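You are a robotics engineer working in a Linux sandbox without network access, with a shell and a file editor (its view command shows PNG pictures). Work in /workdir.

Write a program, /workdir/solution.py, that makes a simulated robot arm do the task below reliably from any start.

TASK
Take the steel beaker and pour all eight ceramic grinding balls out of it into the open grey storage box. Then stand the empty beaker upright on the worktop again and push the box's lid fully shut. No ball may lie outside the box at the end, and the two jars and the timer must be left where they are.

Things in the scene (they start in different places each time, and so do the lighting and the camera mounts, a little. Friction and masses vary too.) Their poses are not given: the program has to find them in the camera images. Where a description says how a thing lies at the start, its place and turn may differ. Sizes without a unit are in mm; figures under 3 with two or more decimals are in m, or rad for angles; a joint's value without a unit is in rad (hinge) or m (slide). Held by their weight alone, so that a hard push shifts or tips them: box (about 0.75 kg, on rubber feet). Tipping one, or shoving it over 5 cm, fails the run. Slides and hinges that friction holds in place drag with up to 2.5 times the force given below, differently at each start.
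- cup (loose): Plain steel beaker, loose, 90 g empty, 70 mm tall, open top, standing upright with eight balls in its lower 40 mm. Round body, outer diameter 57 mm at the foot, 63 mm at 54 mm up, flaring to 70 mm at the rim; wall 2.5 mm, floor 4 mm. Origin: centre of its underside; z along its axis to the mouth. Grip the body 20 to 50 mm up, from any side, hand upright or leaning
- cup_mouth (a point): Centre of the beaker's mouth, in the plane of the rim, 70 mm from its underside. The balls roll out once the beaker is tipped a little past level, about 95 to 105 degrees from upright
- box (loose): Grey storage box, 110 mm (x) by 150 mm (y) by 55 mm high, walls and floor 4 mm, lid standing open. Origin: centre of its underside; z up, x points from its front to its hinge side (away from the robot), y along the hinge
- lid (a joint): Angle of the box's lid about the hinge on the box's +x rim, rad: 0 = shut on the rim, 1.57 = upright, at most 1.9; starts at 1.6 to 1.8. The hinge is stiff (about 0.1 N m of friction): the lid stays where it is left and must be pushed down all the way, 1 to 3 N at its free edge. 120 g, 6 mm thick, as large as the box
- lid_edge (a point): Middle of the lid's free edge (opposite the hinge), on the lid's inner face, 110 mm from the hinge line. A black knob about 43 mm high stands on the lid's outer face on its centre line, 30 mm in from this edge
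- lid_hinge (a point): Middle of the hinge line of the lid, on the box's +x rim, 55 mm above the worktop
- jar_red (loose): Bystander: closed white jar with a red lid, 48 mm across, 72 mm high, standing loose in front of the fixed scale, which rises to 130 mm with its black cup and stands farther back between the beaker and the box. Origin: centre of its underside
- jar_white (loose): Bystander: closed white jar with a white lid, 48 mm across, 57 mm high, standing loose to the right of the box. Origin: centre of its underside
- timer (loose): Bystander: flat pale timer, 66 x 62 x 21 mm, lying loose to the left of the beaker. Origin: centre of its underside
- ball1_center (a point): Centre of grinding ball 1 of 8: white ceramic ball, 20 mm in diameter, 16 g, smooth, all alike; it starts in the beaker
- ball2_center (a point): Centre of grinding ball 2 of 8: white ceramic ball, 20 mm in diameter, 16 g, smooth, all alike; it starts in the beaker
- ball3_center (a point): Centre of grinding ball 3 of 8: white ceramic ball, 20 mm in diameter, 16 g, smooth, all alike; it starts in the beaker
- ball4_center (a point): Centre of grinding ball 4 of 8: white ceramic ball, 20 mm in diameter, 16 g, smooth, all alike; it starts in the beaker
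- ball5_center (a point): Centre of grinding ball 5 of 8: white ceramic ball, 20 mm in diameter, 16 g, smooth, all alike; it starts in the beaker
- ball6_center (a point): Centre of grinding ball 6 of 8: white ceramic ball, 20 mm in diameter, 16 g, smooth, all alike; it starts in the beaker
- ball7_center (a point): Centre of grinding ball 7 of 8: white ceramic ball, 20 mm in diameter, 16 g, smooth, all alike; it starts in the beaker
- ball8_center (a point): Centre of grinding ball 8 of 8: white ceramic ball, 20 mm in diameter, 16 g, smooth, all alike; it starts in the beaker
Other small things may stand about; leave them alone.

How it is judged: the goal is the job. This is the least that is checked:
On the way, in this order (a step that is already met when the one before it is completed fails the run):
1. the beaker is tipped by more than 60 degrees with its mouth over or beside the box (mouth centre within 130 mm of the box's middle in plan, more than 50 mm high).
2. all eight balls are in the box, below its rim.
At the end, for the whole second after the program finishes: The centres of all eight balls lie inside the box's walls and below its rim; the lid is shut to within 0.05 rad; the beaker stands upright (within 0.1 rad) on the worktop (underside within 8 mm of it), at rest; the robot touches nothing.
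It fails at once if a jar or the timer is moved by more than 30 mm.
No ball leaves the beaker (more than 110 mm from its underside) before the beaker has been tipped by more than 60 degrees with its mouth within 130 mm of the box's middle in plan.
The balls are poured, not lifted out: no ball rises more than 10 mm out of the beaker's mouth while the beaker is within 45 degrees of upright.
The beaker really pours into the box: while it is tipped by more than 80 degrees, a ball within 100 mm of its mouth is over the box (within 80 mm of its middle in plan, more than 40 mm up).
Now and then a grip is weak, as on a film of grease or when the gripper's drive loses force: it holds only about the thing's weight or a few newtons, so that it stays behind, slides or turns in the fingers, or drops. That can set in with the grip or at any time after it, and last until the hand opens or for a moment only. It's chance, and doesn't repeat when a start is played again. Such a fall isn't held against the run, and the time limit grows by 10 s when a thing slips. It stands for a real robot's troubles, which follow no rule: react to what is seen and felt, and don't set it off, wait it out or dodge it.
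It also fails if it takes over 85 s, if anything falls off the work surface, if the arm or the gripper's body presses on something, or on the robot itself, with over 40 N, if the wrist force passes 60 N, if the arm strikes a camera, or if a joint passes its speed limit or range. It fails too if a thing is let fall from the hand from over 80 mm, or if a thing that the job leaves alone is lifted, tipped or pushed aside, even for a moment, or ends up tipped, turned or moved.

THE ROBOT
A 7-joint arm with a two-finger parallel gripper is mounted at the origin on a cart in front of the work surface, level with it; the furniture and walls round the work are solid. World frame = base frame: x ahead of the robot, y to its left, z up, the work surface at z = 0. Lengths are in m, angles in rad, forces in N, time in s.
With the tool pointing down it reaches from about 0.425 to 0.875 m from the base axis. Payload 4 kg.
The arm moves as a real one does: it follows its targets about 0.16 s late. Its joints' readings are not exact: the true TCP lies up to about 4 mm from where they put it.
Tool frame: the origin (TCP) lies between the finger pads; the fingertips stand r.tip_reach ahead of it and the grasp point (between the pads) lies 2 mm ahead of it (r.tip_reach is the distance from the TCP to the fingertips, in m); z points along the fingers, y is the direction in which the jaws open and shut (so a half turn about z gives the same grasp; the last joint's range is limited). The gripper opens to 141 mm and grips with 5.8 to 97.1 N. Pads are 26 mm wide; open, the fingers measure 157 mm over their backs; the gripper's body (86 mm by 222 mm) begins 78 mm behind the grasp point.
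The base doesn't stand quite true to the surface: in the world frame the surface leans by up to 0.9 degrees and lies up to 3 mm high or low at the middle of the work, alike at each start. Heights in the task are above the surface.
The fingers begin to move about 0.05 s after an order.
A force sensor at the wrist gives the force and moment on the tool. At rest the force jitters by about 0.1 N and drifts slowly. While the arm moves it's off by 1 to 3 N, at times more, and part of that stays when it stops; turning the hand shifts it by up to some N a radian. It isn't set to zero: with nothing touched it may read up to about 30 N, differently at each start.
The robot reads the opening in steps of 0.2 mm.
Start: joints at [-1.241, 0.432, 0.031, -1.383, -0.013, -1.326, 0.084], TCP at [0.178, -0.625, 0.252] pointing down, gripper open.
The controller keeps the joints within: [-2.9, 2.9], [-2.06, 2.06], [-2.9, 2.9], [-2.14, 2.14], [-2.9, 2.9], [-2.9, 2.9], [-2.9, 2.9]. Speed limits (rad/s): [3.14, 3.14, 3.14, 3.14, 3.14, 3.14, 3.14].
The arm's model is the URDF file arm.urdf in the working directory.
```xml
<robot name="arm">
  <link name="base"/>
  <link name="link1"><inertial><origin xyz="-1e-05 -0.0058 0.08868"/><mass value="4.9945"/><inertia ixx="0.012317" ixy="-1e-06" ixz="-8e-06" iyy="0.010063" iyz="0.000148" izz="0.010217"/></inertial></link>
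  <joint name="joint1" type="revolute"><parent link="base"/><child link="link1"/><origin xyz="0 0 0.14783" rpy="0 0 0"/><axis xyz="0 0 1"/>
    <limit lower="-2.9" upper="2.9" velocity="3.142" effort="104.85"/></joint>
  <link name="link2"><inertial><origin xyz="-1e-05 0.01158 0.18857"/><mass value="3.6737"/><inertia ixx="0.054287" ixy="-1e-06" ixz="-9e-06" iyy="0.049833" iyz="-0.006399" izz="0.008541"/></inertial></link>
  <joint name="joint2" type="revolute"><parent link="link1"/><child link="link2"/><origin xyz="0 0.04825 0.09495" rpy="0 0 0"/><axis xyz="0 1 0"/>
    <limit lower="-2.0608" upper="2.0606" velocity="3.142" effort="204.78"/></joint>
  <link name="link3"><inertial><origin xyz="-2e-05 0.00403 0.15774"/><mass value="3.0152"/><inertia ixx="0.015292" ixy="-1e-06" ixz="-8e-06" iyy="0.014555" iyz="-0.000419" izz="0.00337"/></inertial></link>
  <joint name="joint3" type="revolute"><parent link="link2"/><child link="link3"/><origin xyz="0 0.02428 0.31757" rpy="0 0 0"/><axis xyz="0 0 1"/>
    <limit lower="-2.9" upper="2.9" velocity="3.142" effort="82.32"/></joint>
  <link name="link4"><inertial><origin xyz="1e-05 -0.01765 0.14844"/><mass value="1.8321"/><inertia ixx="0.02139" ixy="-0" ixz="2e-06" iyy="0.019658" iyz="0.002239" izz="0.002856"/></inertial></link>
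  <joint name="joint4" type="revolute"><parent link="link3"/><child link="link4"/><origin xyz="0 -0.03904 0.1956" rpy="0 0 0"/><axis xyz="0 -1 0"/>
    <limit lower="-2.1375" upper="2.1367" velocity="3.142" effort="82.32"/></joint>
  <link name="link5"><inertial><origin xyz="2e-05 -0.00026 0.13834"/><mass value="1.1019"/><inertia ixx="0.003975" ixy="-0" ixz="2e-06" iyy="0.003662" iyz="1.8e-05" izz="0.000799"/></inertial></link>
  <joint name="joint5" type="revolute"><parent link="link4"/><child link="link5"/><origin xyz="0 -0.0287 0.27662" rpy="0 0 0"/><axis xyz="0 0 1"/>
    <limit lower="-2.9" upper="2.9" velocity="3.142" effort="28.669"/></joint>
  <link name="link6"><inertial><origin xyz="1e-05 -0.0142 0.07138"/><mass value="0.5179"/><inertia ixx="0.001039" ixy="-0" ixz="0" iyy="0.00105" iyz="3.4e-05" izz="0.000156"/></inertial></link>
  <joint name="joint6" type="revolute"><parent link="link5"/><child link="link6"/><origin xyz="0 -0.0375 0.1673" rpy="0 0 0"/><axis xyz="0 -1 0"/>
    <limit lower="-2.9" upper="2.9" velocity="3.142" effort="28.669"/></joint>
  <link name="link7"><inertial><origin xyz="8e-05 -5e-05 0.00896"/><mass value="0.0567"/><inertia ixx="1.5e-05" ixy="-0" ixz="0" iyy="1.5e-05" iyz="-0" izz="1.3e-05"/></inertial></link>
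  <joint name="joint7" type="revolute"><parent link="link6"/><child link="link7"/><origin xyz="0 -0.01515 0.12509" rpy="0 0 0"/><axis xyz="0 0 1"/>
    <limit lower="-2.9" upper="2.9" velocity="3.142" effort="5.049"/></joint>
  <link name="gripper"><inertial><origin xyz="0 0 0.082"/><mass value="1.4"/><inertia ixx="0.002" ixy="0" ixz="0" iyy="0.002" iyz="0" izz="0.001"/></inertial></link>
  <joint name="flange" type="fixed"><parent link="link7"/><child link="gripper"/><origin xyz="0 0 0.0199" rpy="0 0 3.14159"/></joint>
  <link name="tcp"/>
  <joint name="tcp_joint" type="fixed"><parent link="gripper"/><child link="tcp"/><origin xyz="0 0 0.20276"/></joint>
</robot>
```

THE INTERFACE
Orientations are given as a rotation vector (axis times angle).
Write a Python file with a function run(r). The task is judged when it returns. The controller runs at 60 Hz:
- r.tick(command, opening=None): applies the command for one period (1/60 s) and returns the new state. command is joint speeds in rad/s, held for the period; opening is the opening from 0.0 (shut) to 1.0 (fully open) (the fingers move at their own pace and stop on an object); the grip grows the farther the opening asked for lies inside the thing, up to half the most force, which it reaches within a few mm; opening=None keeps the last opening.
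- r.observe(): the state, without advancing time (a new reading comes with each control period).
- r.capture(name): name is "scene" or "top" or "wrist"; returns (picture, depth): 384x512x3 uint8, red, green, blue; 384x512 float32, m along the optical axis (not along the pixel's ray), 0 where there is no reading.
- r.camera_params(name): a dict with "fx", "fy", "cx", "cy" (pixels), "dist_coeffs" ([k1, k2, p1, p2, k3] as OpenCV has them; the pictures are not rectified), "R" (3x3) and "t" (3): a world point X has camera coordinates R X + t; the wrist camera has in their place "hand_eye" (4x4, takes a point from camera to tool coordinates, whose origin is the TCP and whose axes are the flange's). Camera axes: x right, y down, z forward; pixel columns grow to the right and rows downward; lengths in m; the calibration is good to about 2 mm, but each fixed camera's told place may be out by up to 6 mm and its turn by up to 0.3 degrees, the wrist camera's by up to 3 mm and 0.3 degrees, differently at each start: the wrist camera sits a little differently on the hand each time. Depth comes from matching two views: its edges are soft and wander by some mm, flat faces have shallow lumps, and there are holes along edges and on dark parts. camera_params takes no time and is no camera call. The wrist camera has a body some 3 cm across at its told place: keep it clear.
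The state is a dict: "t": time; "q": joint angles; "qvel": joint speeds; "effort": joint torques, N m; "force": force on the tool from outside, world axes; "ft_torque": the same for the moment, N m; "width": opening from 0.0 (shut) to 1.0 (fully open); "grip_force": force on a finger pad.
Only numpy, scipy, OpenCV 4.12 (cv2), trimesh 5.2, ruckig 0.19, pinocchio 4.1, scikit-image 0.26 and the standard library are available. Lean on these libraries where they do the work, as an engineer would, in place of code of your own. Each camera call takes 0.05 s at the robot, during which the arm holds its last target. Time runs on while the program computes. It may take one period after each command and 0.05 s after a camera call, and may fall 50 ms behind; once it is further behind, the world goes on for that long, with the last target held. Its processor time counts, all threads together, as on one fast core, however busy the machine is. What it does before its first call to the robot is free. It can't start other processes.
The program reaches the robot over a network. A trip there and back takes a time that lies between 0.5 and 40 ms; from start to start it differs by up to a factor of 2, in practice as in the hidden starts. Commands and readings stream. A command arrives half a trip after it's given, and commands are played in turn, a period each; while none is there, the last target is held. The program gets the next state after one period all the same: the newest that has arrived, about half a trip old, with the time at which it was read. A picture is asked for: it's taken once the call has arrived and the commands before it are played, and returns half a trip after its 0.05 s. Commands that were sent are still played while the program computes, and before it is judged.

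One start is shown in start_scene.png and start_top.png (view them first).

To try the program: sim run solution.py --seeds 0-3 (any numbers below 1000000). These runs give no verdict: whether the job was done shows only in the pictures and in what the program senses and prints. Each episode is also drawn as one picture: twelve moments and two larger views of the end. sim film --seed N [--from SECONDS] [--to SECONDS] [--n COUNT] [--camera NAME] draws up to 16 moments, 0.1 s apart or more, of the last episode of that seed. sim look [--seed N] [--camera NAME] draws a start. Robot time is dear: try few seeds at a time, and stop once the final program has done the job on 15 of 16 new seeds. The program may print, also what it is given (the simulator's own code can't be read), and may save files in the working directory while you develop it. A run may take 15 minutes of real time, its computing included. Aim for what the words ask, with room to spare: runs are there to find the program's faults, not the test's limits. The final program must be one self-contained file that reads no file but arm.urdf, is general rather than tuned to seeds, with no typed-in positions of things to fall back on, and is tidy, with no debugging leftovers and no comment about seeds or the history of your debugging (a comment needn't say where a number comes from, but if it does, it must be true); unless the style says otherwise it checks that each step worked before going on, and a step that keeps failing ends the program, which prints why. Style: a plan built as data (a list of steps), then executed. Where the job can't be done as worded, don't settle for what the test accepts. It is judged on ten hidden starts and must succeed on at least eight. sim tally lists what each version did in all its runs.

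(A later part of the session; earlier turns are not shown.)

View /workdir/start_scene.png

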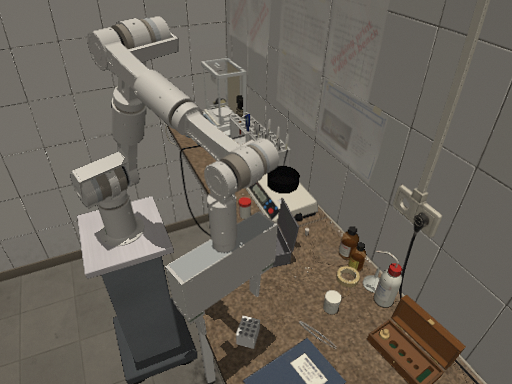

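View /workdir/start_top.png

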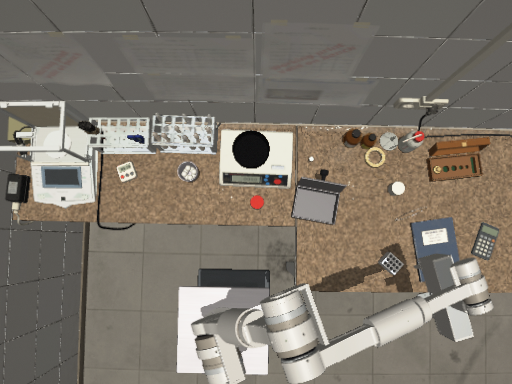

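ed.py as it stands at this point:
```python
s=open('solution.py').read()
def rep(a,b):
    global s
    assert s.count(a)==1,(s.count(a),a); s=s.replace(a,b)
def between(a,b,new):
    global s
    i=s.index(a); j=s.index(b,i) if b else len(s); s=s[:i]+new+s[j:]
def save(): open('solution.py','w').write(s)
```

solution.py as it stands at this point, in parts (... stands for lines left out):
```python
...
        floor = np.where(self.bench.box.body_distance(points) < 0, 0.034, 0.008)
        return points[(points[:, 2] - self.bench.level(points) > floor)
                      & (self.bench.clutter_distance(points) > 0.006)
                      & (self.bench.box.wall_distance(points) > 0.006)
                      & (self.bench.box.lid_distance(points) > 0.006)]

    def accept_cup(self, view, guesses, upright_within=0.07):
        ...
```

```bash
cd /workdir; python - <<'E'
from ed import *
rep("wall_distance(points) > 0.006","wall_distance(points) > 0.010")
rep("lid_distance(points) > 0.006","lid_distance(points) > 0.008")
save()
E
sed -n 1,600p solution.py
```

```bash
cd /workdir; sed -n '601,$p' solution.py
```

```text
"""Pour the grinding balls from the beaker into the box, stand the beaker down, shut the lid.

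The wrist camera surveys the bench and gives the poses of the box and the beaker and a height
map against which every motion is checked. The job itself is the list PLAN at the end.
Lengths are in m, angles in rad, poses are 4x4 matrices.
"""
import itertools
from collections import Counter, namedtuple

import cv2
import numpy as np
import pinocchio as pin
from scipy import ndimage, optimize

cv2.setNumThreads(1)
rad = np.radians

# Robot
RATE = 60
JOINT_RANGE = np.array([2.85, 2.0, 2.85, 2.125, 2.85, 2.3, 2.85])
JOINT_SPEED = 1.6
SHOULDER = np.array([0.0, 0.0, 0.243])
WRIST_BACK = 0.348                      # from the TCP back to the wrist joint
WRIST_REACH = (0.475, 0.93)             # from the shoulder to the wrist joint
STROKE = 0.141
PAD_HALF_WIDTH = 0.013
GRASP_AHEAD = 0.002

# Things
CUP_HEIGHT, CUP_RIM, CUP_FOOT, CUP_WALL = 0.070, 0.035, 0.0285, 0.0025
CUP_PROFILE = np.array([[CUP_FOOT, 0.0], [0.0315, 0.054], [CUP_RIM, CUP_HEIGHT]])
CUP_MIDDLE = np.array([0.0, 0.0, CUP_HEIGHT / 2])
BOX_HALF, BOX_HEIGHT, BOX_WALL = np.array([0.055, 0.075]), 0.055, 0.004
LID_LENGTH, LID_THICKNESS = 0.110, 0.006
BALL_RADIUS, BALL_COUNT = 0.010, 8

# Height map of the space in front of the robot
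CELL = 0.004
MAP_ORIGIN = np.array([0.04, -0.92])
MAP_SHAPE = (190, 420)
MAP_TOP = 0.48

# Way of working
SURVEY_BEARINGS = rad([-50, -36, -14, 12, 35])
SURVEY_RADII = (0.60, 0.54, 0.48, 0.48, 0.55)
SURVEY_HEIGHT = 0.29
GRIP_HEIGHT = 0.033
GRIP_OPENING = 0.090
GRIP_CLOSED = 0.055
FIRM_GRIP = 20.0
POUR_LEANS = rad([50, 45, 55, 40])
STEEP_LEANS = rad([35, 28, 12, 0])
LYING_LEANS = rad([50, 60, 40, 68, -50, -60])
STANDOFF = 0.080
POUR_TILTS = rad([(30, 45), (45, 45), (60, 45), (70, 30), (78, 18), (85, 14), (92, 14), (100, 14),
                  (109, 20), (118, 25)])   # tilt of the beaker, and turn rate on the way to it
PUSH_OPENING = 0.080
MARGIN = 0.007                          # least clearance of any planned motion
ROOMY = 0.018                           # clearance beyond which more is no better
FORCE_LIMIT = 25.0


class StepFailed(Exception):
    """A step did not do what it should; the message says why."""


# ---------------------------------------------------------------- geometry

def pose(position=(0, 0, 0), yaw=0.0, pitch=0.0, spin=0.0):
    """Pose turned about z, then about the new y, then about the new z."""
    T = np.eye(4)
    T[:3, :3] = pin.rpy.rpyToMatrix(0.0, pitch, yaw) @ pin.rpy.rpyToMatrix(0.0, 0.0, spin)
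    T[:3, 3] = position
    return T


def hand_pose(position, yaw, lean=0.0):
    """Tool pointing down, camera towards `yaw`; `lean` swings the wrist away from that side."""
    return pose(position, yaw, -lean) @ np.diag([1.0, -1.0, -1.0, 1.0])


def shifted(T, offset):
    T = T.copy()
    T[:3, 3] += offset
    return T


def raised(T, height):
    return shifted(T, [0, 0, height])


def backed_off(T, distance=STANDOFF):
    return shifted(T, -distance * T[:3, 2])


def to_parent(T, points):
    return points @ T[:3, :3].T + T[:3, 3]


def to_local(T, points):
    return (points - T[:3, 3]) @ T[:3, :3]


def angle_between(a, b):
    return float(np.arccos(np.clip(a @ b, -1, 1)))


def tilt_of(T):
    return angle_between(T[:3, 2], np.array([0.0, 0.0, 1.0]))


def turn_between(A, B):
    return pin.log3(B[:3, :3] @ A[:3, :3].T)


def line(A, B):
    """Closely spaced poses from A (left out) to B."""
    turn, shift = turn_between(A, B), B[:3, 3] - A[:3, 3]
    count = int(max(np.linalg.norm(shift) / 0.012, np.linalg.norm(turn) / 0.06)) + 1
    for s in np.arange(1, count + 1) / count:
        T = shifted(A, s * shift)
        T[:3, :3] = pin.exp3(s * turn) @ A[:3, :3]
        yield T


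def block_distance(points, low, high):
    """Signed distance to the axis-aligned block between two corners."""
    d = np.maximum(np.asarray(low) - points, points - np.asarray(high))
    return np.linalg.norm(np.maximum(d, 0), axis=-1) + np.minimum(d.max(axis=-1), 0)


def block_surface(low, high, spacing):
    """Points spread over the faces of a block."""
    axes = [np.linspace(a, b, int(np.ceil((b - a) / spacing)) + 1) for a, b in zip(low, high)]
    points = np.array(list(itertools.product(*axes)))
    return points[block_distance(points, low, high) > -1e-9]


def thinned(points, count):
    return points[::len(points) // count + 1]


# ---------------------------------------------------------------- the robot

MODEL = pin.buildModelFromUrdf("arm.urdf")
DATA = MODEL.createData()
TCP = MODEL.getFrameId("tcp")
MOVING_JOINTS = [0, 1, 3, 4, 5, 6]      # the third joint rests, which keeps the elbow up
ARM_BALLS = [(4, (0, -0.03, 0.14), 0.06), (5, (0, 0, 0), 0.05), (5, (0, 0, 0.08), 0.05),
             (6, (0, 0.05, 0), 0.05), (6, (0, 0, 0), 0.05), (6, (0, -0.015, 0.06), 0.04),
             (7, (0, 0, 0), 0.04)]      # joint, centre in its frame, radius
HAND_BLOCK = (-0.043, -0.111, -0.205), (0.043, 0.111, -0.076)
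HAND_BODY = block_surface(*HAND_BLOCK, 0.03)
LID_OUTLINE = block_surface((-LID_LENGTH, -BOX_HALF[1], 0), (0, BOX_HALF[1], 0), 0.015)
CAMERA_BODY = block_surface((0.050, -0.016, -0.202), (0.086, 0.022, -0.166), 0.02)
CUP_SURFACE = np.array([(r * np.cos(a), r * np.sin(a), z)
                        for z in np.linspace(0, CUP_HEIGHT, 5)
                        for r in [np.interp(z, CUP_PROFILE[:, 1], CUP_PROFILE[:, 0])]
                        for a in rad(np.arange(0, 360, 22.5))])


def forward(q):
    pin.forwardKinematics(MODEL, DATA, q)
    return pin.updateFramePlacement(MODEL, DATA, TCP).homogeneous


def inverse(T, q):
    """Joint angles near q that put the tool at T, or None."""
    q = q.copy()
    for _ in range(40):
        now = forward(q)
        error = np.concatenate([T[:3, 3] - now[:3, 3], turn_between(now, T)])
        if np.abs(error).max() < 1e-4:
            return q if np.all(np.abs(q) <= JOINT_RANGE) else None
        J = pin.computeFrameJacobian(MODEL, DATA, q, TCP, pin.LOCAL_WORLD_ALIGNED)
        J = J[:, MOVING_JOINTS]
        step = np.linalg.solve(J.T @ J + 1e-5 * np.eye(6), J.T @ error)
        q[MOVING_JOINTS] += step * min(1.0, 0.3 / np.abs(step).max())
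    return None


def within_reach(T, spare=0.0):
    distance = np.linalg.norm(backed_off(T, WRIST_BACK)[:3, 3] - SHOULDER)
    return WRIST_REACH[0] + spare < distance < WRIST_REACH[1] - spare


Leg = namedtuple("Leg", "goal speed turn_rate", defaults=(0.4, 1.4))
Path = namedtuple("Path", "joints times")


def trace(q, legs):
    """Joint path from q along straight legs, or None if the arm cannot follow them."""
    joints, times, last = [q], [0.0], forward(q)
    for leg in legs:
        for T in line(last, leg.goal):
            q = inverse(T, joints[-1])
            if q is None or np.abs(q - joints[-1]).max() > 0.35:
                return None
            times.append(times[-1] + max(np.abs(q - joints[-1]).max() / JOINT_SPEED,
                                         np.linalg.norm(T[:3, 3] - last[:3, 3]) / leg.speed,
                                         np.linalg.norm(turn_between(last, T)) / leg.turn_rate,
                                         1e-6))
            joints.append(q)
            last = T
    return Path(np.array(joints), np.array(times))


def smooth_targets(path, blend):
    """One joint target per control period, with starts, stops and corners blended."""
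    window = np.hanning(int(blend * RATE) + 2)[1:-1]
    clock = np.arange(-len(window), path.times[-1] * RATE + len(window) + 1) / RATE
    return np.column_stack([
        np.convolve(np.interp(clock, path.times, angles), window / window.sum(), "valid")
        for angles in path.joints.T])


View = namedtuple("View", "points flat eye tool")   # flat: the point lies on no depth edge


class Robot:
    """Motion, gripper and cameras."""

    def __init__(self, r):
        self.r = r
        self.tip_reach = r.tip_reach
        self.state = r.observe()
        self.q = self.state["q"].copy()
        self.rays = {}

    @property
    def tool(self):
        return forward(self.q)

    @property
    def width(self):
        return self.state["width"] * STROKE

    def tick(self, q, width=None):
        self.state = self.r.tick((q - self.q) * RATE, None if width is None else width / STROKE)
        self.q = q

    def wait(self, seconds):
        for _ in range(int(seconds * RATE)):
            self.tick(self.q)

    def settle(self):
        self.wait(0.2)
        for _ in range(RATE):
            if np.abs(self.state["qvel"]).max() < 0.006:
                break
            self.tick(self.q)
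        self.q = self.state["q"].copy()

    def steady_force(self):
        readings = []
        for _ in range(6):
            self.tick(self.q)
            readings.append(self.state["force"])
        return np.mean(readings, axis=0)

    def follow(self, path, alarm=None, blend=0.45):
        """Follow a path. If alarm(state) turns true, brake along it and return the rest of it."""
        targets = smooth_targets(path, blend)
        start_force = self.state["force"]
        index, pace, struck, alarmed = 0.0, 1.0, False, False
        while index < len(targets) - 1 and pace > 0:
            index = min(index + pace, len(targets) - 1)
            i = min(int(index), len(targets) - 2)
            self.tick(targets[i] + (index - i) * (targets[i + 1] - targets[i]))
            struck = struck or np.linalg.norm(self.state["force"] - start_force) > FORCE_LIMIT
            alarmed = alarmed or bool(alarm and alarm(self.state))
            if struck or alarmed:
                pace -= 0.25 if struck else 0.08
        if struck:
            self.retrace(targets[:i + 1], 0.5)
            raise StepFailed("the hand ran into something")
        self.settle()
        rest = np.vstack([self.q, targets[i + 2:]])
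        return Path(rest, np.arange(len(rest)) / RATE) if len(rest) > 1 else None

    def retrace(self, targets, seconds):
        """Go back, at half speed, over the last part of the targets played."""
        back = np.vstack([self.q, targets[::-1][:int(seconds * RATE)]])
        for q in smooth_targets(Path(back, 2 * np.arange(len(back)) / RATE), 0.1):
            self.tick(q)
        self.settle()

    def press_down(self, depth, speed, force):
        """Creep down until something pushes back with `force`; return whether it did."""
        path = trace(self.q, [Leg(raised(self.tool, -depth), speed)])
        if path is None:
            return False
        free = self.steady_force()[2]
        targets = smooth_targets(path, 0.1)
        for q in itertools.chain(targets, [targets[-1]] * 12):
            self.tick(q)
            if self.state["force"][2] - free > force:
                return True
        return False

    def set_opening(self, width, wait=True):
        """Order a finger opening and wait for the fingers to stop."""
        self.tick(self.q, width)
        recent = []
        while wait and len(recent) < 2 * RATE:
            self.tick(self.q)
            recent.append(self.width)
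            if len(recent) > 15 and np.ptp(recent[-12:]) < 0.0003:
                break

    def hand_points(self, opening):
        """Points on the hand's surface, in the tool frame."""
        finger = block_surface((-PAD_HALF_WIDTH, opening / 2, -0.076),
                               (PAD_HALF_WIDTH, opening / 2 + 0.009, self.tip_reach), 0.016)
        return np.vstack([HAND_BODY, CAMERA_BODY, finger, finger * [1, -1, 1]])

    def look(self, camera="wrist"):
        """World points that a camera sees; the wrist camera's view omits the hand itself."""
        _, depth = self.r.capture(camera)
        self.tick(self.q)
        params = self.r.camera_params(camera)
        if camera not in self.rays:
            K = np.array([[params["fx"], 0, params["cx"]], [0, params["fy"], params["cy"]],
                          [0, 0, 1]])
            pixels = np.indices(depth.shape, dtype=float)[::-1].reshape(2, -1).T
            xy = cv2.undistortPoints(pixels[:, None].copy(), K, np.array(params["dist_coeffs"]))
            self.rays[camera] = np.dstack([xy.reshape(*depth.shape, 2), np.ones(depth.shape)])
        points, keep = self.rays[camera] * depth[..., None], depth > 0
        tool = forward(self.state["q"])
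        if camera == "wrist":
            x, y, z = np.moveaxis(to_parent(params["hand_eye"], points), -1, 0)
            finger = ((np.abs(x) < PAD_HALF_WIDTH + 0.005) & (np.abs(y) > self.width / 2 - 0.005)
                      & (z < self.tip_reach + 0.005))
            hand = (keep & (finger | (z < -0.062))).astype(np.uint8)
            keep &= cv2.dilate(hand, np.ones((11, 11), np.uint8)) == 0
            frame = tool @ params["hand_eye"]
        else:
            frame = np.eye(4)
            frame[:3, :3], frame[:3, 3] = params["R"].T, -params["R"].T @ params["t"]
        step = cv2.morphologyEx(depth, cv2.MORPH_GRADIENT, np.ones((3, 3), np.uint8))
        return View(to_parent(frame, points[keep]), (step < 0.03 * depth)[keep], frame[:3, 3], tool)


# ---------------------------------------------------------------- perception

def cell_centres():
    return MAP_ORIGIN + CELL * np.moveaxis(np.indices(MAP_SHAPE), 0, -1)


def height_map(points):
    """Highest point in each cell of the map; -inf where there is none."""
    cells = np.rint((points[:, :2] - MAP_ORIGIN) / CELL).astype(int)
    inside = np.all((cells >= 0) & (cells < MAP_SHAPE), axis=1)
    heights = np.full(MAP_SHAPE, -np.inf)
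    np.maximum.at(heights.ravel(), np.ravel_multi_index(cells[inside].T, MAP_SHAPE),
                  points[inside, 2])
    return heights


def fit_plane(points):
    """Coefficients (a, b, c) of the plane z = a x + b y + c through the points near z = 0."""
    points = thinned(points, 20000)
    basis, plane = np.column_stack([points[:, :2], np.ones(len(points))]), np.zeros(3)
    for band in (0.015, 0.008, 0.004, 0.003):
        near = np.abs(points[:, 2] - basis @ plane) < band
        plane = np.linalg.lstsq(basis[near], points[near, 2], rcond=None)[0]
    return plane


def template_score(heights, parts):
    """Per cell, the product over (mask, low, high) of the mask's share with a height between."""
    score = 1.0
    for mask, low, high in parts:
        fits = ((heights > low) & (heights < high)).astype(np.float32)
        score = score * cv2.filter2D(fits, -1, (mask / mask.sum()).astype(np.float32))
    return score


def best_cell(score):
    cell = np.unravel_index(np.argmax(score), MAP_SHAPE)
    return score[cell], MAP_ORIGIN + CELL * np.array(cell)


class Box(namedtuple("Box", "x y yaw lid z")):
    """The box's place and turn, its lid's angle, and the worktop's height under it."""

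    @property
    def frame(self):
        return pose((self.x, self.y, self.z), self.yaw)

    @property
    def lid_frame(self):
        """Origin in the middle of the hinge; the lid lies along -x, its outer face towards +z."""
        return self.frame @ pose((BOX_HALF[0], 0, BOX_HEIGHT), pitch=self.lid)

    def body_distance(self, points):
        return block_distance(to_local(self.frame, points), (*-BOX_HALF, 0),
                              (*BOX_HALF, BOX_HEIGHT))

    def lid_distance(self, points):
        return block_distance(to_local(self.lid_frame, points), (-LID_LENGTH, -BOX_HALF[1], 0),
                              (0, BOX_HALF[1], LID_THICKNESS))

    def knob_distance(self, points):
        return block_distance(to_local(self.lid_frame, points), (-0.098, -0.018, 0),
                              (-0.062, 0.018, LID_THICKNESS + 0.043))

    def distance(self, points):
        return np.minimum.reduce([self.body_distance(points), self.lid_distance(points),
                                  self.knob_distance(points)])

    def wall_distance(self, points):
        """Distance from the middle of the walls."""
        local = to_local(self.frame, points)
        return np.hypot((np.abs(local[:, :2]) - BOX_HALF + BOX_WALL / 2).max(axis=1),
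                        np.maximum(local[:, 2] - BOX_HEIGHT, 0))

    def misfit(self, points, eyes):
        """Distance from the walls, the lid's free edge, or the face of the lid that an eye sees."""
        x, y, z = to_local(self.lid_frame, points).T
        face = LID_THICKNESS * (to_local(self.lid_frame, eyes)[:, 2] > LID_THICKNESS / 2)
        to_face = np.hypot(x - x.clip(-LID_LENGTH, 0), z - face)
        to_edge = np.hypot(x + LID_LENGTH, z - z.clip(0, LID_THICKNESS))
        to_lid = np.hypot(np.minimum(to_face, to_edge), y - y.clip(-BOX_HALF[1], BOX_HALF[1]))
        return np.minimum(self.wall_distance(points), to_lid)


def detect_box(heights):
    """Rough (x, y, yaw) of the open box in a height map."""
    x, y = np.indices((61, 61)) * CELL - 30 * CELL
    found = []
    for yaw in rad(np.arange(-60, 61, 5)):
        u, v = x * np.cos(yaw) + y * np.sin(yaw), y * np.cos(yaw) - x * np.sin(yaw)
        edge = np.maximum(np.abs(u) - BOX_HALF[0], np.abs(v) - BOX_HALF[1])
        parts = [((np.abs(edge + BOX_WALL / 2) < CELL / 2) & (u < 0.045), 0.025, 0.07),
                 (edge < -0.018, -0.005, 0.03),
                 ((np.abs(u - 0.066) < 0.008) & (np.abs(v) < BOX_HALF[1]), 0.07, 0.19)]
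        score, place = best_cell(template_score(heights, parts))
        found.append((score, *place, yaw))
    score, *guess = max(found)
    if score < 0.2:
        raise StepFailed("no open box is in sight")
    return guess


def fit_box(views, box):
    """Refine a box's pose and its lid's angle."""
    sights = []
    for view in views:
        near = view.points[(np.abs(view.points[:, :2] - box[:2]).max(axis=1) < 0.15)
                           & (view.points[:, 2] > box.z + 0.03)]
        sights.append(np.hstack([near, np.tile(view.eye, (len(near), 1))]))
    points, eyes = np.hsplit(thinned(np.vstack(sights), 5000), 2)
    lids = [box._replace(lid=lid) for lid in np.arange(0, 1.95, 0.05)]
    box = max(lids, key=lambda b: np.sum(b.misfit(points, eyes) < 0.005))
    for reach in (0.012, 0.006):
        near = box.misfit(points, eyes) < reach
        if near.sum() < max(200, 0.4 * np.sum(box.distance(points) < 0.02)):
            raise StepFailed("what is seen does not match the box")
        fit = optimize.least_squares(lambda p: Box(*p, box.z).misfit(points[near], eyes[near]),
                                     box[:4], loss="cauchy", f_scale=0.002,
                                     x_scale=[1, 1, 10, 10], max_nfev=15)
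        box = Box(*fit.x, box.z)
    return box


def detect_cup(heights):
    """Rough (x, y) of the upright beaker in a height map, or None."""
    radius = np.hypot(*(np.indices((31, 31)) * CELL - 15 * CELL))
    parts = [(np.abs(radius - CUP_RIM + CELL / 2) < CELL / 2, 0.045, 0.08),
             (radius < 0.02, -0.005, 0.052),
             (np.abs(radius - 0.052) < 0.004, -0.02, 0.045)]
    score, place = best_cell(template_score(heights, parts))
    return place if score > 0.3 else None


def cup_misfit(cup, points, eye):
    """Distance of points from the face of the beaker's wall that the eye sees; negative inside."""
    p, eye = to_local(cup, points), to_local(cup, eye)
    radius = np.hypot(p[:, 0], p[:, 1])
    inner_face = np.sum(p[:, :2] * (eye - p)[:, :2], axis=1) < 0
    off_wall = radius - np.interp(p[:, 2], *CUP_PROFILE.T[::-1]) + CUP_WALL * inner_face
    beyond = np.maximum(p[:, 2] - CUP_HEIGHT, 0) + np.maximum(-p[:, 2], 0)
    return np.where(beyond > 0, np.hypot(off_wall, beyond), off_wall)


def fit_cup(points, eye, guesses):
    """Best beaker pose from the guesses, the first favoured, and how many points lie on its wall.

    Points inside the beaker may be balls and count for little; points outside speak against it.
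    A fit that explains too small a share of the points is given a count of zero.
    """
    def moved(cup, p):
        change = pose(p[:3])
        change[:3, :3] = pin.exp3(np.array([p[3], p[4], 0]) / CUP_RIM)
        return cup @ shifted(change, CUP_MIDDLE) @ pose(-CUP_MIDDLE)

    def residuals(cup, scale):
        misfit = cup_misfit(cup, sample, eye)
        return misfit / np.hypot(1, misfit / np.where(misfit > 0, 3 * scale, scale))

    def refined(cup):
        for scale in (0.002, 0.001):
            fit = optimize.least_squares(lambda p: 1000 * residuals(moved(cup, p), scale),
                                         np.zeros(5), x_scale=0.003, max_nfev=15, ftol=1e-3)
            cup = moved(cup, fit.x)
        return cup

    def cost(cup, scale=0.001):
        return np.sum(residuals(cup, scale) ** 2)

    if len(points) < 100:
        return guesses[0], 0
    sample = thinned(points, 1200)
    others = sorted(guesses[1:], key=lambda guess: cost(guess, 0.002))[:3]
    cups = [refined(guess) for guess in [guesses[0], *others]]
    cup = cups[np.argmin([cost(cup) * (1.2 if i else 1.0) for i, cup in enumerate(cups)])]
    on_wall = np.abs(cup_misfit(cup, points, eye)) < 0.0015
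    return cup, on_wall.sum() if on_wall.mean() > 0.28 else 0


def count_balls(points, box):
    """Number of balls lying on the floor of the box."""
    local = to_local(box.frame, points)
    inside = np.all(np.abs(local[:, :2]) < BOX_HALF - BOX_WALL - 0.003, axis=1)
    floor = np.percentile(local[inside, 2], 25) if inside.any() else 0.0
    height = local[:, 2] - floor
    tops = local[inside & (height > 1.5 * BALL_RADIUS) & (height < 2.6 * BALL_RADIUS), :2]
    pixel_area = np.prod(2 * (BOX_HALF - BOX_WALL - 0.003)) / max(inside.sum(), 1)
    count = 0
    while len(tops):
        apart = np.linalg.norm(thinned(tops, 600)[:, None] - tops, axis=2)
        crowd = np.sum(apart < 0.7 * BALL_RADIUS, axis=1)
        if crowd.max() * pixel_area < 0.5 * np.pi * (0.7 * BALL_RADIUS) ** 2:
            break
        tops = tops[apart[np.argmax(crowd)] > 1.25 * BALL_RADIUS]
        count += 1
    return count


def lid_slope(points, box):
    """Angle against the worktop of a lid that lies about flat on the box; None if it does not."""
    local = to_local(box.frame, points)
    over = np.all(np.abs(local[:, :2]) < BOX_HALF - 0.01, axis=1) & (np.abs(local[:, 1]) > 0.025)
    lid = local[over] - [0, 0, BOX_HEIGHT + LID_THICKNESS]
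    if len(lid) < 200 or np.mean(np.abs(lid[:, 2]) < 0.012) < 0.9:
        return None
    around = local[np.linalg.norm(local[:, :2], axis=1) < 0.2]
    return fit_plane(around)[0] - fit_plane(lid)[0]


class Bench:
    """The worktop, the box, the beaker, and the distance to everything else."""

    def __init__(self, views, overview):
        points = np.vstack([view.points[::3] for view in views])
        self.plane = fit_plane(points)
        heights = self.heights_of(points)
        x, y, yaw = detect_box(heights)
        self.box = fit_box(views, Box(x, y, yaw, np.pi / 2, self.level((x, y))))
        place = detect_cup(heights)
        if place is None:
            raise StepFailed("no upright beaker is in sight")
        self.cup = self.standing_at(place)
        self.map_obstacles(np.vstack([view.points[view.flat][::3] for view in views]), overview)

    def level(self, places):
        return np.asarray(places)[..., :2] @ self.plane[:2] + self.plane[2]

    def standing_at(self, place, yaw=0.0):
        return pose((*place[:2], self.level(place)), yaw)

    def heights_of(self, points):
        return height_map(points) - self.level(cell_centres())

    def map_obstacles(self, points, overview):
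        """Build the distance field of all but the box and the beaker, and the map of free room."""
        cells = cell_centres()
        on_box = np.abs(points[:, :2] - self.box[:2]).max(axis=1) < 0.18
        on_box[on_box] = self.box.distance(points[on_box]) < 0.010 + 0.1 * points[on_box, 2]
        near = self.heights_of(points[~on_box])
        from_cup = np.linalg.norm(cells - self.cup[:2, 3], axis=-1) - CUP_RIM
        near[from_cup < 0.012] = 0.0

        # The top camera, aligned to the survey, adds what is tall or was out of sight.
        points = overview.points[overview.flat]
        on_arm = ((points[:, 2] > MAP_TOP) | (np.hypot(points[:, 0], points[:, 1]) < 0.25)
                  | (np.linalg.norm(points - backed_off(overview.tool, 0.14)[:3, 3], axis=1) < 0.2))
        far = ndimage.grey_closing(np.maximum(self.heights_of(points[~on_arm]), -1.0), 3)
        inner = (slice(6, -6), slice(6, -6))
        mismatch = cv2.matchTemplate(far.clip(-0.03, 0.15).astype(np.float32),
                                     near[inner].clip(-0.03, 0.15).astype(np.float32),
                                     cv2.TM_SQDIFF, mask=np.isfinite(near[inner]).astype(np.uint8))
        far = np.roll(far, 6 - np.array(np.unravel_index(mismatch.argmin(), (13, 13))), (0, 1))
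        by_box = block_distance(to_local(self.box.frame, np.dstack([cells, np.zeros(MAP_SHAPE)])),
                                (-0.075, -0.10, -1), (0.15, 0.10, 1)) < 0
        useful = ~by_box & (from_cup > 0.035) & (far > np.where(np.isfinite(near), 0.14, 0.03))
        self.heights = np.where(useful, np.maximum(near, far), near)

        layers = np.arange(0, MAP_TOP, 2 * CELL)
```

```text
        solid = np.where(self.heights > 0.012, self.heights, -1.0)
        plan_distances = np.array([
            cv2.distanceTransform((solid < z - CELL).astype(np.uint8), cv2.DIST_L2, 5)
            for z in layers]).clip(0, 100) * CELL
        self.field = plan_distances.copy()
        for k in range(1, 12):
            self.field[k:] = np.minimum(self.field[k:],
                                        np.hypot(plan_distances[:-k], 2 * CELL * k))
        taken = ndimage.binary_opening(~(np.abs(near) < 0.006), np.ones((2, 2)))
        self.room = ndimage.distance_transform_edt(~taken) * CELL

    def clutter_distance(self, points):
        index = np.stack([(points[..., 2] - self.level(points)) / (2 * CELL),
                          *np.moveaxis((points[..., :2] - MAP_ORIGIN) / CELL, -1, 0)])
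        return ndimage.map_coordinates(self.field, index, order=1, mode="nearest")

    def cup_distance(self, points):
        p = to_local(self.cup, points)
        section = np.stack([np.hypot(p[..., 0], p[..., 1]), p[..., 2]], axis=-1)
        return block_distance(section, (-CUP_RIM, 0), (CUP_RIM, CUP_HEIGHT))

    def clearance(self, tools, hand, held=None, ignore=()):
        """Per tool pose, the least distance from the hand and a held beaker to anything."""
        tools = np.asarray(tools)
        body = hand if held is None else np.vstack([hand, to_parent(held, CUP_SURFACE)])
        points = body @ tools[:, :3, :3].transpose(0, 2, 1) + tools[:, None, :3, 3]
        distance = self.clutter_distance(points)
        by_box = np.linalg.norm(points - self.box.frame[:3, 3], axis=-1) < 0.26
        to_box = self.box.body_distance if "lid" in ignore else self.box.distance
        distance[by_box] = np.minimum(distance[by_box], to_box(points[by_box]))
        if held is None and "cup" not in ignore:
            distance = np.minimum(distance, self.cup_distance(points))
        fingertip_allowance = np.where(hand[:, 2] > -0.03, 0.014, 0.0)
        above = (points[..., 2] - self.level(points))[:, :len(hand)] + fingertip_allowance
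        least = np.minimum(distance.min(axis=1), above.min(axis=1))
        if "lid" not in ignore:
            lid = to_parent(self.box.lid_frame, LID_OUTLINE) - tools[:, None, :3, 3]
            least = np.minimum(least, block_distance(lid @ tools[:, :3, :3], *HAND_BLOCK).min(axis=1))
        return least

    def path_clearance(self, path, hand, held=None, ignore=()):
        """Clearance of the hand and the arm at each point of a path."""
        tools, centres = [], []
        for q in path.joints:
            tools.append(forward(q))
            centres.append([DATA.oMi[joint].act(np.array(centre, float))
                            for joint, centre, _ in ARM_BALLS])
        centres = np.array(centres)
        arm = np.minimum(self.clutter_distance(centres), self.box.distance(centres))
        arm = (arm - [radius for _, _, radius in ARM_BALLS]).min(axis=1)
        return np.minimum(arm, self.clearance(tools, hand, held, ignore))

    def free_places(self, near):
        """Places where the beaker can stand well clear of all else, nearest first."""
        places = cell_centres()[::5, ::5][self.room[::5, ::5] > CUP_RIM + 0.025]
        middles = np.column_stack([places, np.full(len(places), CUP_HEIGHT / 2)])
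        places = places[self.box.distance(middles) > CUP_RIM + 0.03]
        return places[np.argsort(np.linalg.norm(places - near[:2], axis=1))]


# ---------------------------------------------------------------- planning

def grasp_pose(cup, spin, lean):
    """Tool pose that grips the beaker, leaning from its axis, with the camera on the mouth's side."""
    return cup @ backed_off(hand_pose((0, 0, GRIP_HEIGHT), spin, lean), GRASP_AHEAD)


def aligned(held):
    """The same beaker in the tool frame, with its x axis square to the jaws."""
    axis = held[:3, 2]
    x = np.cross([0.0, -1.0, 0.0], axis)
    x /= np.linalg.norm(x)
    result = held.copy()
    result[:3, :3] = np.column_stack([x, np.cross(axis, x), axis])
    return result


def pour_pose(box, held, lip, swing, tilt, roll):
    """Tool pose that holds the beaker tipped about its lip, with its foot no lower than `lip`.

    The beaker pours along the hinge, swung towards the box's front by `swing`; `roll` turns
    the hand about the beaker's axis, away from the lid.
    """
    foot_drop = max(CUP_HEIGHT * np.cos(tilt) - (CUP_RIM - CUP_FOOT) * np.sin(tilt), 0)
    at_lip = raised(pose(lip, -np.pi / 2 - swing, tilt), foot_drop)
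    return box.frame @ at_lip @ pose((-CUP_RIM, 0, -CUP_HEIGHT), roll) @ np.linalg.inv(held)


def pour_plans(bench, held, hand):
    """Ways of pouring, each a list of legs, best first: low, central and clear of the lid."""
    plans = []
    for swing, back, side, gap in itertools.product(rad([-4, 6, 16]), (0.009, 0.016), (0.025, 0.0),
                                                    (0.012, 0.020, 0.032)):
        lip, legs, least, roll = (-back, side, BOX_HEIGHT + gap), [], 0.013, rad(28)
        for tilt, rate in POUR_TILTS[::-1]:
            rolls = roll + rad([0, -7, 7, -14, -21])
            tools = [pour_pose(bench.box, held, lip, swing, tilt, each) for each in rolls]
            room = np.where([within_reach(T, 0.004) for T in tools],
                            np.minimum(bench.clearance(tools, hand, held), 0.013), -1.0)
            best = np.argmax(room - 0.001 * np.abs(rolls - (roll if tilt > rad(80) else 0)))
            if room[best] < MARGIN:
                break
            legs.insert(0, Leg(tools[best], 0.1, rate))
            least, roll = min(least, room[best]), rolls[best]
        if len(legs) >= len(POUR_TILTS) - 1:
            cost = (0.004 * swing + 0.25 * back - 0.08 * side + 0.4 * gap
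                    - least - 0.001 * len(legs))
            plans.append((cost, legs))
    return [legs for _, legs in sorted(plans, key=lambda plan: plan[0])]


def lid_push_poses(box, tip_reach, start_lean, end_lean):
    """Tool poses that take the fingertips down behind the lid and fold it nearly shut.

    The contact slides towards the hinge as it goes, so that friction presses the box down
    and does not help to tip it.
    """
    corners = np.array([[side * PAD_HALF_WIDTH, 0, tip_reach] for side in (-1, 1)])

    def touching(angle, radius, lean):
        lid = box._replace(lid=angle).lid_frame
        T = hand_pose((0, 0, 0), box.yaw, lean)
        corner = min(to_parent(T, corners), key=lambda c: c @ lid[:3, 2])
        return shifted(T, to_parent(lid, np.array([-radius, 0, LID_THICKNESS])) - corner)

    first = min(box.lid, np.pi / 2 - start_lean)
    poses = [touching(angle, np.interp(angle, [0.5, np.pi / 2], [0.082, 0.096]),
                      np.interp(angle, [0, first], [end_lean, start_lean]))
             for angle in np.linspace(first, min(first, 0.14), 12)]
    if box.lid > 1.3:
        behind = touching(box.lid, LID_LENGTH, start_lean) @ pose((0.014, 0, 0.014))
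    else:
        behind = shifted(poses[0], 0.014 * box.lid_frame[:3, 2])
    return [backed_off(behind, 0.04), behind] + poses


class Job:
    """The steps of the job and what they have learnt about the scene."""

    def __init__(self, r):
        self.robot = Robot(r)
        self.bench = None
        self.held = None                # pose of the beaker in the tool frame while it is held
        self.gripped = None             # that pose as it was when the fingers closed
        self.grip_state = None          # robot state when that pose was last measured
        self.pour_legs = []
        self.pour_cups = []             # poses of the beaker at the ends of those legs
        self.emptied = False
        self.cup_in_doubt = False       # the hand has been at the beaker since it was seen at rest

    # -------- moving

    def checked(self, legs, opening, ignore=(), q=None, margin=MARGIN):
        """Path along the legs if the arm can follow it and it keeps clear, else None."""
        path = trace(self.robot.q if q is None else q, legs)
        if path is None:
            return None
        room = self.bench.path_clearance(path, self.robot.hand_points(opening), self.held, ignore)
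        needed = min(margin, room[0] - 0.003, max(MARGIN, room[-1] - 0.003))
        return path if room.min() >= needed else None

    def route(self, goal, opening, speed=0.4, turn_rate=1.4, ignore=()):
        """Lowest clear path to a goal: up, across and down. None if there is none."""
        start, hand = self.robot.tool, self.robot.hand_points(opening)
        low = min(start[2, 3], goal[2, 3])
        least = min(ROOMY, self.bench.clearance([start, goal], hand, self.held, ignore).min() - 0.003)
        for height, bulge in itertools.product(low + np.arange(0.02, 0.33, 0.025), (0, 0.04, 0.08)):
            up, over = (raised(T, max(height - T[2, 3], 0)) for T in (start, goal))
            across = list(line(up, over))
            middle = across[len(across) // 2]
            middle = shifted(middle, np.append(middle[:2, 3], 0) * bulge / np.hypot(*middle[:2, 3]))
            samples = [*line(up, middle), *line(middle, over)][::2]
            if (not all(map(within_reach, samples)) or not self.room_to_slip(samples)
                    or self.bench.clearance(samples, hand, self.held, ignore).min() < least):
                continue
            path = self.checked([Leg(T, speed, turn_rate) for T in (up, middle, over, goal)],
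                                opening, ignore, margin=ROOMY)
            if path:
                return path
        return None

    def room_to_slip(self, tools):
        """Whether a held beaker clears the worktop, and the clutter even if it slides down."""
        if self.held is None:
            return True
        points = np.vstack([to_parent(T @ self.held, CUP_SURFACE) for T in tools])
        return ((points[:, 2] - self.bench.level(points)).min() > 0.01
                and self.bench.clutter_distance(points - [0, 0, 0.025]).min() > 0.005)

    def go(self, goals, opening, ignore=()):
        """Take the empty hand to the first of the goals that it can get to, and return that."""
        for goal in goals:
            path = within_reach(goal) and self.route(goal, opening, ignore=ignore)
            if path:
                self.robot.set_opening(opening, wait=False)
                self.robot.follow(path)
                return goal
        raise StepFailed("no clear path was found")

    def traced(self, legs):
        """Path along legs whose clearance has been seen to already."""
        path = trace(self.robot.q, legs)
        if path is None:
            raise StepFailed("the arm cannot follow the motion")
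        return path

    def move(self, legs, blend=0.35):
        self.robot.follow(self.traced(legs), blend=blend)

    def look_down_on(self, place, heights=(0.22, 0.28, 0.34), turn=0):
        """Put the wrist camera over a place and look; `turn` varies the direction of the hand."""
        views = [hand_pose((*place[:2], height), yaw) @ pose((-0.03, 0, 0))
                 for height in heights for yaw in np.roll(rad([-45, -90, -15]), -turn)]
        self.go([T for T in views if within_reach(T, 0.02)], PUSH_OPENING)
        return self.robot.look()

    # -------- the beaker

    def loose_points(self, view, centre, reach):
        """Points near a place that are not of the worktop, the box, balls in it, or clutter."""
        points = view.points[view.flat]
        points = points[np.linalg.norm(points - centre, axis=1) < reach]
        floor = np.where(self.bench.box.body_distance(points) < 0, 0.034, 0.008)
        return points[(points[:, 2] - self.bench.level(points) > floor)
                      & (self.bench.clutter_distance(points) > 0.006)
                      & (self.bench.box.wall_distance(points) > 0.010)
                      & (self.bench.box.lid_distance(points) > 0.008)]

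    def accept_cup(self, view, guesses, upright_within=0.07):
        """Fit the beaker at rest in a view; return whether enough of it is seen."""
        centre = to_parent(guesses[0], CUP_MIDDLE)
        cup, support = fit_cup(self.loose_points(view, centre, 0.075), view.eye, guesses)
        if support * np.sum((centre - view.eye) ** 2) < 40:
            return False
        upright = tilt_of(cup) < upright_within and cup[2, 3] - self.bench.level(centre) < 0.015
        self.bench.cup = self.bench.standing_at(cup[:3, 3]) if upright else cup
        return True

    def find_cup(self):
        """Look from above for the beaker, standing or lying, near where it was last."""
        bench, last = self.bench, self.bench.cup[:3, 3]
        for turn, offset in enumerate([(0, 0), (0, -0.12), (0, 0.12)]):
            place = last[:2] + offset
            place *= max(1.0, 0.48 / np.linalg.norm(place))
            view = self.look_down_on(place, (0.26, 0.32), turn)
            points = self.loose_points(view, last, 0.35)
            points = points[bench.box.knob_distance(points) > 0.01]
            covered = np.isfinite(height_map(points)).astype(np.float32)
            _, centre = best_cell(ndimage.gaussian_filter(covered, 0.02 / CELL))
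            guesses = [bench.standing_at(centre)]
            for yaw, height in itertools.product(rad(np.arange(0, 360, 15)), (0.032, 0.06)):
                lying = pose((*centre, bench.level(centre) + height), yaw, rad(85))
                guesses.append(lying @ pose(-CUP_MIDDLE))
            if self.accept_cup(view, guesses, upright_within=0.3):
                return
        raise StepFailed("the beaker is nowhere to be seen")

    def see_held_cup(self):
        """Measure the beaker in the hand, and whether it has emptied; return whether it is there."""
        view = self.robot.look()
        if not GRIP_CLOSED + 0.0005 < self.robot.width < 2 * CUP_RIM + 0.003:
            return False
        points = self.loose_points(view, view.tool[:3, 3], 0.075)
        guesses = [view.tool @ pose(pitch=turn) @ self.held @ raised(np.eye(4), slide)
                   for turn in rad(np.arange(-90, 91, 10)) for slide in (-0.024, -0.012, 0, 0.012)]
        cup, support = fit_cup(points, view.eye, [view.tool @ self.held] + guesses)
        if support < 800 or np.linalg.norm(to_local(cup, view.tool[:3, 3]) - CUP_MIDDLE) > 0.05:
            return False
        self.held = aligned(np.linalg.inv(view.tool) @ cup)
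        self.grip_state = self.robot.state
        if tilt_of(cup) > rad(80):
            inside = to_local(cup, points)
            self.emptied = np.sum((np.hypot(inside[:, 0], inside[:, 1]) < CUP_FOOT - 0.006)
                                  & (inside[:, 2] > 0.012) & (inside[:, 2] < 0.06)) < 80
        return True

    def slipping(self, state):
        """Whether the fingers feel the grip give: the beaker tapers, so sliding changes the width."""
        return (abs(state["width"] - self.grip_state["width"]) * STROKE > 0.0007
                or state["grip_force"] < FIRM_GRIP)

    def require_held_cup(self):
        if not self.see_held_cup():
            raise StepFailed("the beaker has left the hand")

    def carry_along(self, path, blend=0.35):
        """Follow a path with the beaker; look at it at the end and whenever it seems to slip."""
        while path:
            path = self.robot.follow(path, self.slipping, blend)
            self.require_held_cup()
            slide = np.linalg.norm(to_parent(self.held - self.gripped, CUP_MIDDLE))
            turn = angle_between(self.held[:3, 2], self.gripped[:3, 2])
            if slide > 0.006 or turn > rad(7):
                raise StepFailed(f"the beaker slipped by {1000 * slide:.0f} mm "
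                                 f"and {np.degrees(turn):.0f} degrees")
            if self.robot.state["grip_force"] < FIRM_GRIP:
                raise StepFailed("the grip has gone weak")

    def grasps(self, cup, leans, margin=MARGIN):
        """Reachable, clear tool poses for gripping the beaker, best first."""
        spins = rad(np.arange(-160, 20, 3) if tilt_of(cup) < 0.1 else np.arange(0, 360, 6))
        options = [(grasp_pose(cup, spin, lean), rank) for rank, lean in enumerate(leans)
                   for spin in spins]
        options = [(T, rank) for T, rank in options
                   if within_reach(T, 0.005) and within_reach(backed_off(T), 0.003)]
        if not options:
            return
        hand = self.robot.hand_points(GRIP_OPENING)
        room = np.min([self.bench.clearance([move(T) for T, _ in options], hand, ignore=["cup"])
                       for move in (lambda T: T, backed_off, lambda T: raised(T, 0.06))], axis=0)
        cost = [0.002 * rank - min(free, ROOMY) + 0.003 * abs(np.arctan2(T[0, 0], -T[1, 0]))
                for (T, rank), free in zip(options, room)]
        for i in np.argsort(cost):
            if room[i] >= margin + 0.001 and inverse(options[i][0], self.robot.q) is not None:
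                yield options[i][0]

    def grip(self, leans):
        """Approach with the first workable grasp, aim again from close by, grip and lift."""
        robot, bench = self.robot, self.bench
        grasps = itertools.islice(self.grasps(bench.cup, leans), 8)
        standoff = self.go(map(backed_off, grasps), GRIP_OPENING)
        self.cup_in_doubt = True
        expected = bench.cup
        if (not self.accept_cup(robot.look(), [expected])
                or angle_between(bench.cup[:3, 2], expected[:3, 2]) > 0.2):
            raise StepFailed("the beaker is not where it was seen")
        grasp = bench.cup @ np.linalg.inv(expected) @ backed_off(standoff, -STANDOFF)
        self.move([Leg(backed_off(grasp), 0.12), Leg(grasp, 0.12)])
        robot.set_opening(GRIP_CLOSED)
        self.held = aligned(np.linalg.inv(robot.tool) @ bench.cup)
        if robot.state["grip_force"] < FIRM_GRIP or not self.see_held_cup():
            self.release()
            raise StepFailed("the fingers have no firm hold of the beaker")
        self.gripped = self.held
        self.carry_along(self.traced([Leg(raised(robot.tool, 0.02), 0.08)]))

    def release(self):
        self.robot.set_opening(GRIP_OPENING)
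        self.held, self.pour_cups = None, []
        self.draw_back()

    def draw_back(self):
        tool = self.robot.tool
        for goal in (backed_off(tool), raised(backed_off(tool, 0.05), 0.04), raised(tool, 0.08)):
            path = self.checked([Leg(goal, 0.2)], GRIP_OPENING, ["cup"])
            if path:
                self.robot.follow(path, blend=0.35)
                return
        raise StepFailed("the hand cannot draw back from the beaker")

    def upright_tool(self, place, yaw, height):
        """Tool pose that holds the beaker upright at a height over a place."""
        return raised(self.bench.standing_at(place, yaw), height) @ np.linalg.inv(self.held)

    def held_cup(self):
        return self.robot.tool @ self.held

    def placings(self):
        """Clear tool poses that stand the held beaker down, the nearest place first.

        A beaker that is not yet empty must stand with room for a leaning grip.
        """
        bench, cup = self.bench, self.held_cup()
        yaw = np.arctan2(-cup[0, 1], cup[1, 1])
        hand = self.robot.hand_points(GRIP_OPENING)
        turns = sorted(range(-60, 61, 15) if tilt_of(cup) < rad(60) else range(-120, 121, 20), key=abs)
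        for place in bench.free_places(cup[:3, 3]):
            tools = [self.upright_tool(place, yaw + turn, 0) for turn in rad(turns)]
            tools = [T for T in tools if within_reach(T, 0.01) and within_reach(backed_off(T))]
            if not tools:
                continue
            room = np.minimum(bench.clearance(tools, hand, self.held),
                              bench.clearance(list(map(backed_off, tools)), hand, ignore=["cup"]))
            tool = next((T for T, free in zip(tools, room)
                         if free >= ROOMY and inverse(T, self.robot.q) is not None), None)
            if tool is not None and (self.emptied or self.pourable_at(place, 0.013)):
                yield tool

    def stand_cup(self):
        """Lower the held beaker by feel from a little above the worktop, and let go."""
        robot, cup = self.robot, self.held_cup()
        place, yaw = to_parent(cup, CUP_MIDDLE), np.arctan2(-cup[0, 1], cup[1, 1])
        if tilt_of(cup) > rad(5):
            self.move([Leg(self.upright_tool(place, yaw, 0.025), 0.1, 1.0)], blend=0.25)
            self.require_held_cup()
        free = robot.steady_force()[2]
        lower = self.traced([Leg(self.upright_tool(place, yaw, 0.010), 0.04, 0.5)])
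        if not robot.follow(lower, lambda state: state["force"][2] - free > 4, 0.2):
            robot.press_down(0.022, 0.012, 1.5)
        self.bench.cup = self.bench.standing_at(place)
        self.release()
        if not self.accept_cup(robot.look(), [self.bench.cup]) or not self.cup_upright():
            raise StepFailed("the beaker does not stand upright")
        self.cup_in_doubt = False

    def cup_upright(self):
        return tilt_of(self.bench.cup) < 1e-6

    def pourable_at(self, place, margin=MARGIN):
        return next(self.grasps(self.bench.standing_at(place), POUR_LEANS, margin), None) is not None

    # -------- steps

    def survey(self):
        """Sweep the wrist camera along the bench, from the end that the arm is at."""
        robot, stations = self.robot, list(zip(SURVEY_BEARINGS, SURVEY_RADII))
        overview, views = robot.look("top"), []
        if robot.tool[1, 3] > 0:
            stations.reverse()
        for bearing, radius in stations:
            place = (radius * np.cos(bearing), radius * np.sin(bearing), SURVEY_HEIGHT)
            self.move([Leg(hand_pose(place, -np.pi / 2), 0.5)], blend=0.4)
            views.append(robot.look())
        self.bench = Bench(views, overview)

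    def regain_cup(self):
        """After a mishap: get the hand empty and learn how the beaker rests."""
        bench = self.bench
        if self.held is not None and self.see_held_cup():
            barely_lifted = np.linalg.norm(self.held_cup()[:3, 3] - bench.cup[:3, 3]) < 0.035
            if barely_lifted and self.cup_upright() and not self.pour_cups:
                self.stand_cup()
            else:
                self.put_down()
            return
        if self.held is not None:
            self.emptied = self.emptied or tilt_of(self.held_cup()) > rad(95)
            bench.cup = bench.standing_at(self.held_cup()[:3, 3])
            self.release()
        if not self.accept_cup(self.robot.look(), [bench.cup]):
            self.find_cup()
        self.cup_in_doubt = False

    def cup_misplaced(self):
        return not self.cup_upright() or not (self.emptied or self.pourable_at(self.bench.cup[:3, 3]))

    def replace_cup(self):
        """Stand the beaker up in a free place, if it lies or stands too tight for a leaning grip."""
        self.grip(STEEP_LEANS if self.cup_upright() else LYING_LEANS)
        self.put_down()

    def pick(self):
        self.grip(POUR_LEANS)

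    def carry(self):
        """Choose the way of pouring that keeps clearest and bring the beaker to its start."""
        robot, bench = self.robot, self.bench
        for legs in pour_plans(bench, self.held, robot.hand_points(robot.width)):
            start = inverse(legs[0].goal, robot.q)
            path = (start is not None and self.checked(legs, robot.width, q=start)
                    and self.route(legs[0].goal, robot.width, 0.25, 0.8))
            if path:
                self.pour_legs = legs
                self.carry_along(path, 0.6)
                return
        raise StepFailed("no clear way of pouring was found")

    def pour(self):
        """Tip the beaker, with a look at the grip just before the balls start to roll."""
        self.pour_cups = [leg.goal @ self.held for leg in self.pour_legs]
        safe = sum(tilt_of(cup) < rad(65) for cup in self.pour_cups)
        self.carry_along(self.traced(self.pour_legs[:safe]))
        self.carry_along(self.traced(self.pour_legs[safe:]))
        if not self.emptied:
            self.robot.wait(0.6)
            self.require_held_cup()
        if not self.emptied:
            raise StepFailed("balls are left in the beaker")

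    def tip_back(self):
        """Undo the pour, by the beaker's present pose in the hand, as low as is clear."""
        tilt, to_tool = tilt_of(self.held_cup()), np.linalg.inv(self.held)
        tools = [cup @ to_tool for cup in self.pour_cups[::-1] if tilt_of(cup) < tilt - 0.03]
        for lift in (0.0, 0.015, 0.03, 0.06) if tools else ():
            legs = [Leg(raised(T, lift), 0.2, 1.2) for T in [self.robot.tool, *tools]]
            path = self.checked(legs, self.robot.width, margin=0.003)
            if path:
                self.robot.follow(path)
                self.require_held_cup()
                break
        self.pour_cups = []

    def put_down(self):
        self.tip_back()
        routes = (self.route(raised(tool, 0.035), self.robot.width, 0.25, 1.0)
                  for tool in itertools.islice(self.placings(), 0, 60, 3))
        path = next(filter(None, routes), None)
        if path is None:
            raise StepFailed("there is no free place for the beaker")
        self.robot.follow(path)
        self.require_held_cup()
        self.stand_cup()

    def check_balls(self):
        counts = []
        for turn in range(3):
            view = self.look_down_on(self.bench.box, turn=turn)
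            self.bench.box = fit_box([view], self.bench.box)
            counts.append(count_balls(view.points, self.bench.box))
            if counts[-1] >= BALL_COUNT:
                return
        self.emptied = False
        raise StepFailed(f"only {max(counts)} balls are seen in the box")

    def shut_lid(self):
        robot, bench = self.robot, self.bench
        for leans in rad([(0, 0), (0, -12), (12, 0), (12, -12), (-12, -24), (20, 0)]):
            poses = lid_push_poses(bench.box, robot.tip_reach, *leans)
            legs = [Leg(T, 0.07) for T in poses[1:]]
            start = inverse(poses[0], robot.q)
            path = (start is not None and self.checked(legs, PUSH_OPENING, ["lid"], start)
                    and self.route(poses[0], PUSH_OPENING))
            if path:
                break
        else:
            raise StepFailed("no clear way of pushing the lid was found")
        robot.follow(path)
        free = robot.steady_force()
        try:
            if robot.follow(self.traced(legs), lambda s: np.linalg.norm(s["force"] - free) > 12):
                raise StepFailed("the lid resists")
            robot.press_down(0.024, 0.010, 6.0)
        finally:
            self.move([Leg(raised(robot.tool, 0.06), 0.15)], blend=0.25)

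    def check_lid(self):
        view = self.look_down_on(self.bench.box)
        slope = lid_slope(view.points, self.bench.box)
        if slope is None or slope > 0.03:
            self.bench.box = fit_box([view], self.bench.box)
            raise StepFailed("the lid is still open")
        self.bench.box = self.bench.box._replace(lid=0.0)


# ---------------------------------------------------------------- the plan

def always(job):
    return True


def balls_in_cup(job):
    return not job.emptied


# A step runs if `needed`; when it fails, the plan goes on from `fall_back`, until it has
# failed `tries` times.
Step = namedtuple("Step", "action needed fall_back tries")

PLAN = [
    Step(Job.survey, always, Job.survey, 2),
    Step(Job.regain_cup, lambda job: job.cup_in_doubt, Job.regain_cup, 3),
    Step(Job.replace_cup, Job.cup_misplaced, Job.regain_cup, 3),
    Step(Job.pick, balls_in_cup, Job.regain_cup, 4),
    Step(Job.carry, balls_in_cup, Job.regain_cup, 3),
    Step(Job.pour, balls_in_cup, Job.regain_cup, 3),
    Step(Job.put_down, lambda job: job.held is not None, Job.regain_cup, 3),
    Step(Job.check_balls, always, Job.regain_cup, 2),
    Step(Job.shut_lid, always, Job.check_lid, 3),
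    Step(Job.check_lid, always, Job.shut_lid, 3),
]


def run(r):
    job, failures, index = Job(r), Counter(), 0
    actions = [step.action for step in PLAN]
    while index < len(PLAN):
        step = PLAN[index]
        name = step.action.__name__
        index += 1
        if not step.needed(job):
            continue
        try:
            step.action(job)
            print(f"{job.robot.state['t']:5.1f} s  {name}: done")
        except StepFailed as reason:
            print(f"{job.robot.state['t']:5.1f} s  {name}: {reason}")
            failures[name] += 1
            if failures[name] >= step.tries:
                print(f"Giving up: {name} failed {step.tries} times, last because {reason}.")
                return
            index = actions.index(step.fall_back)
```

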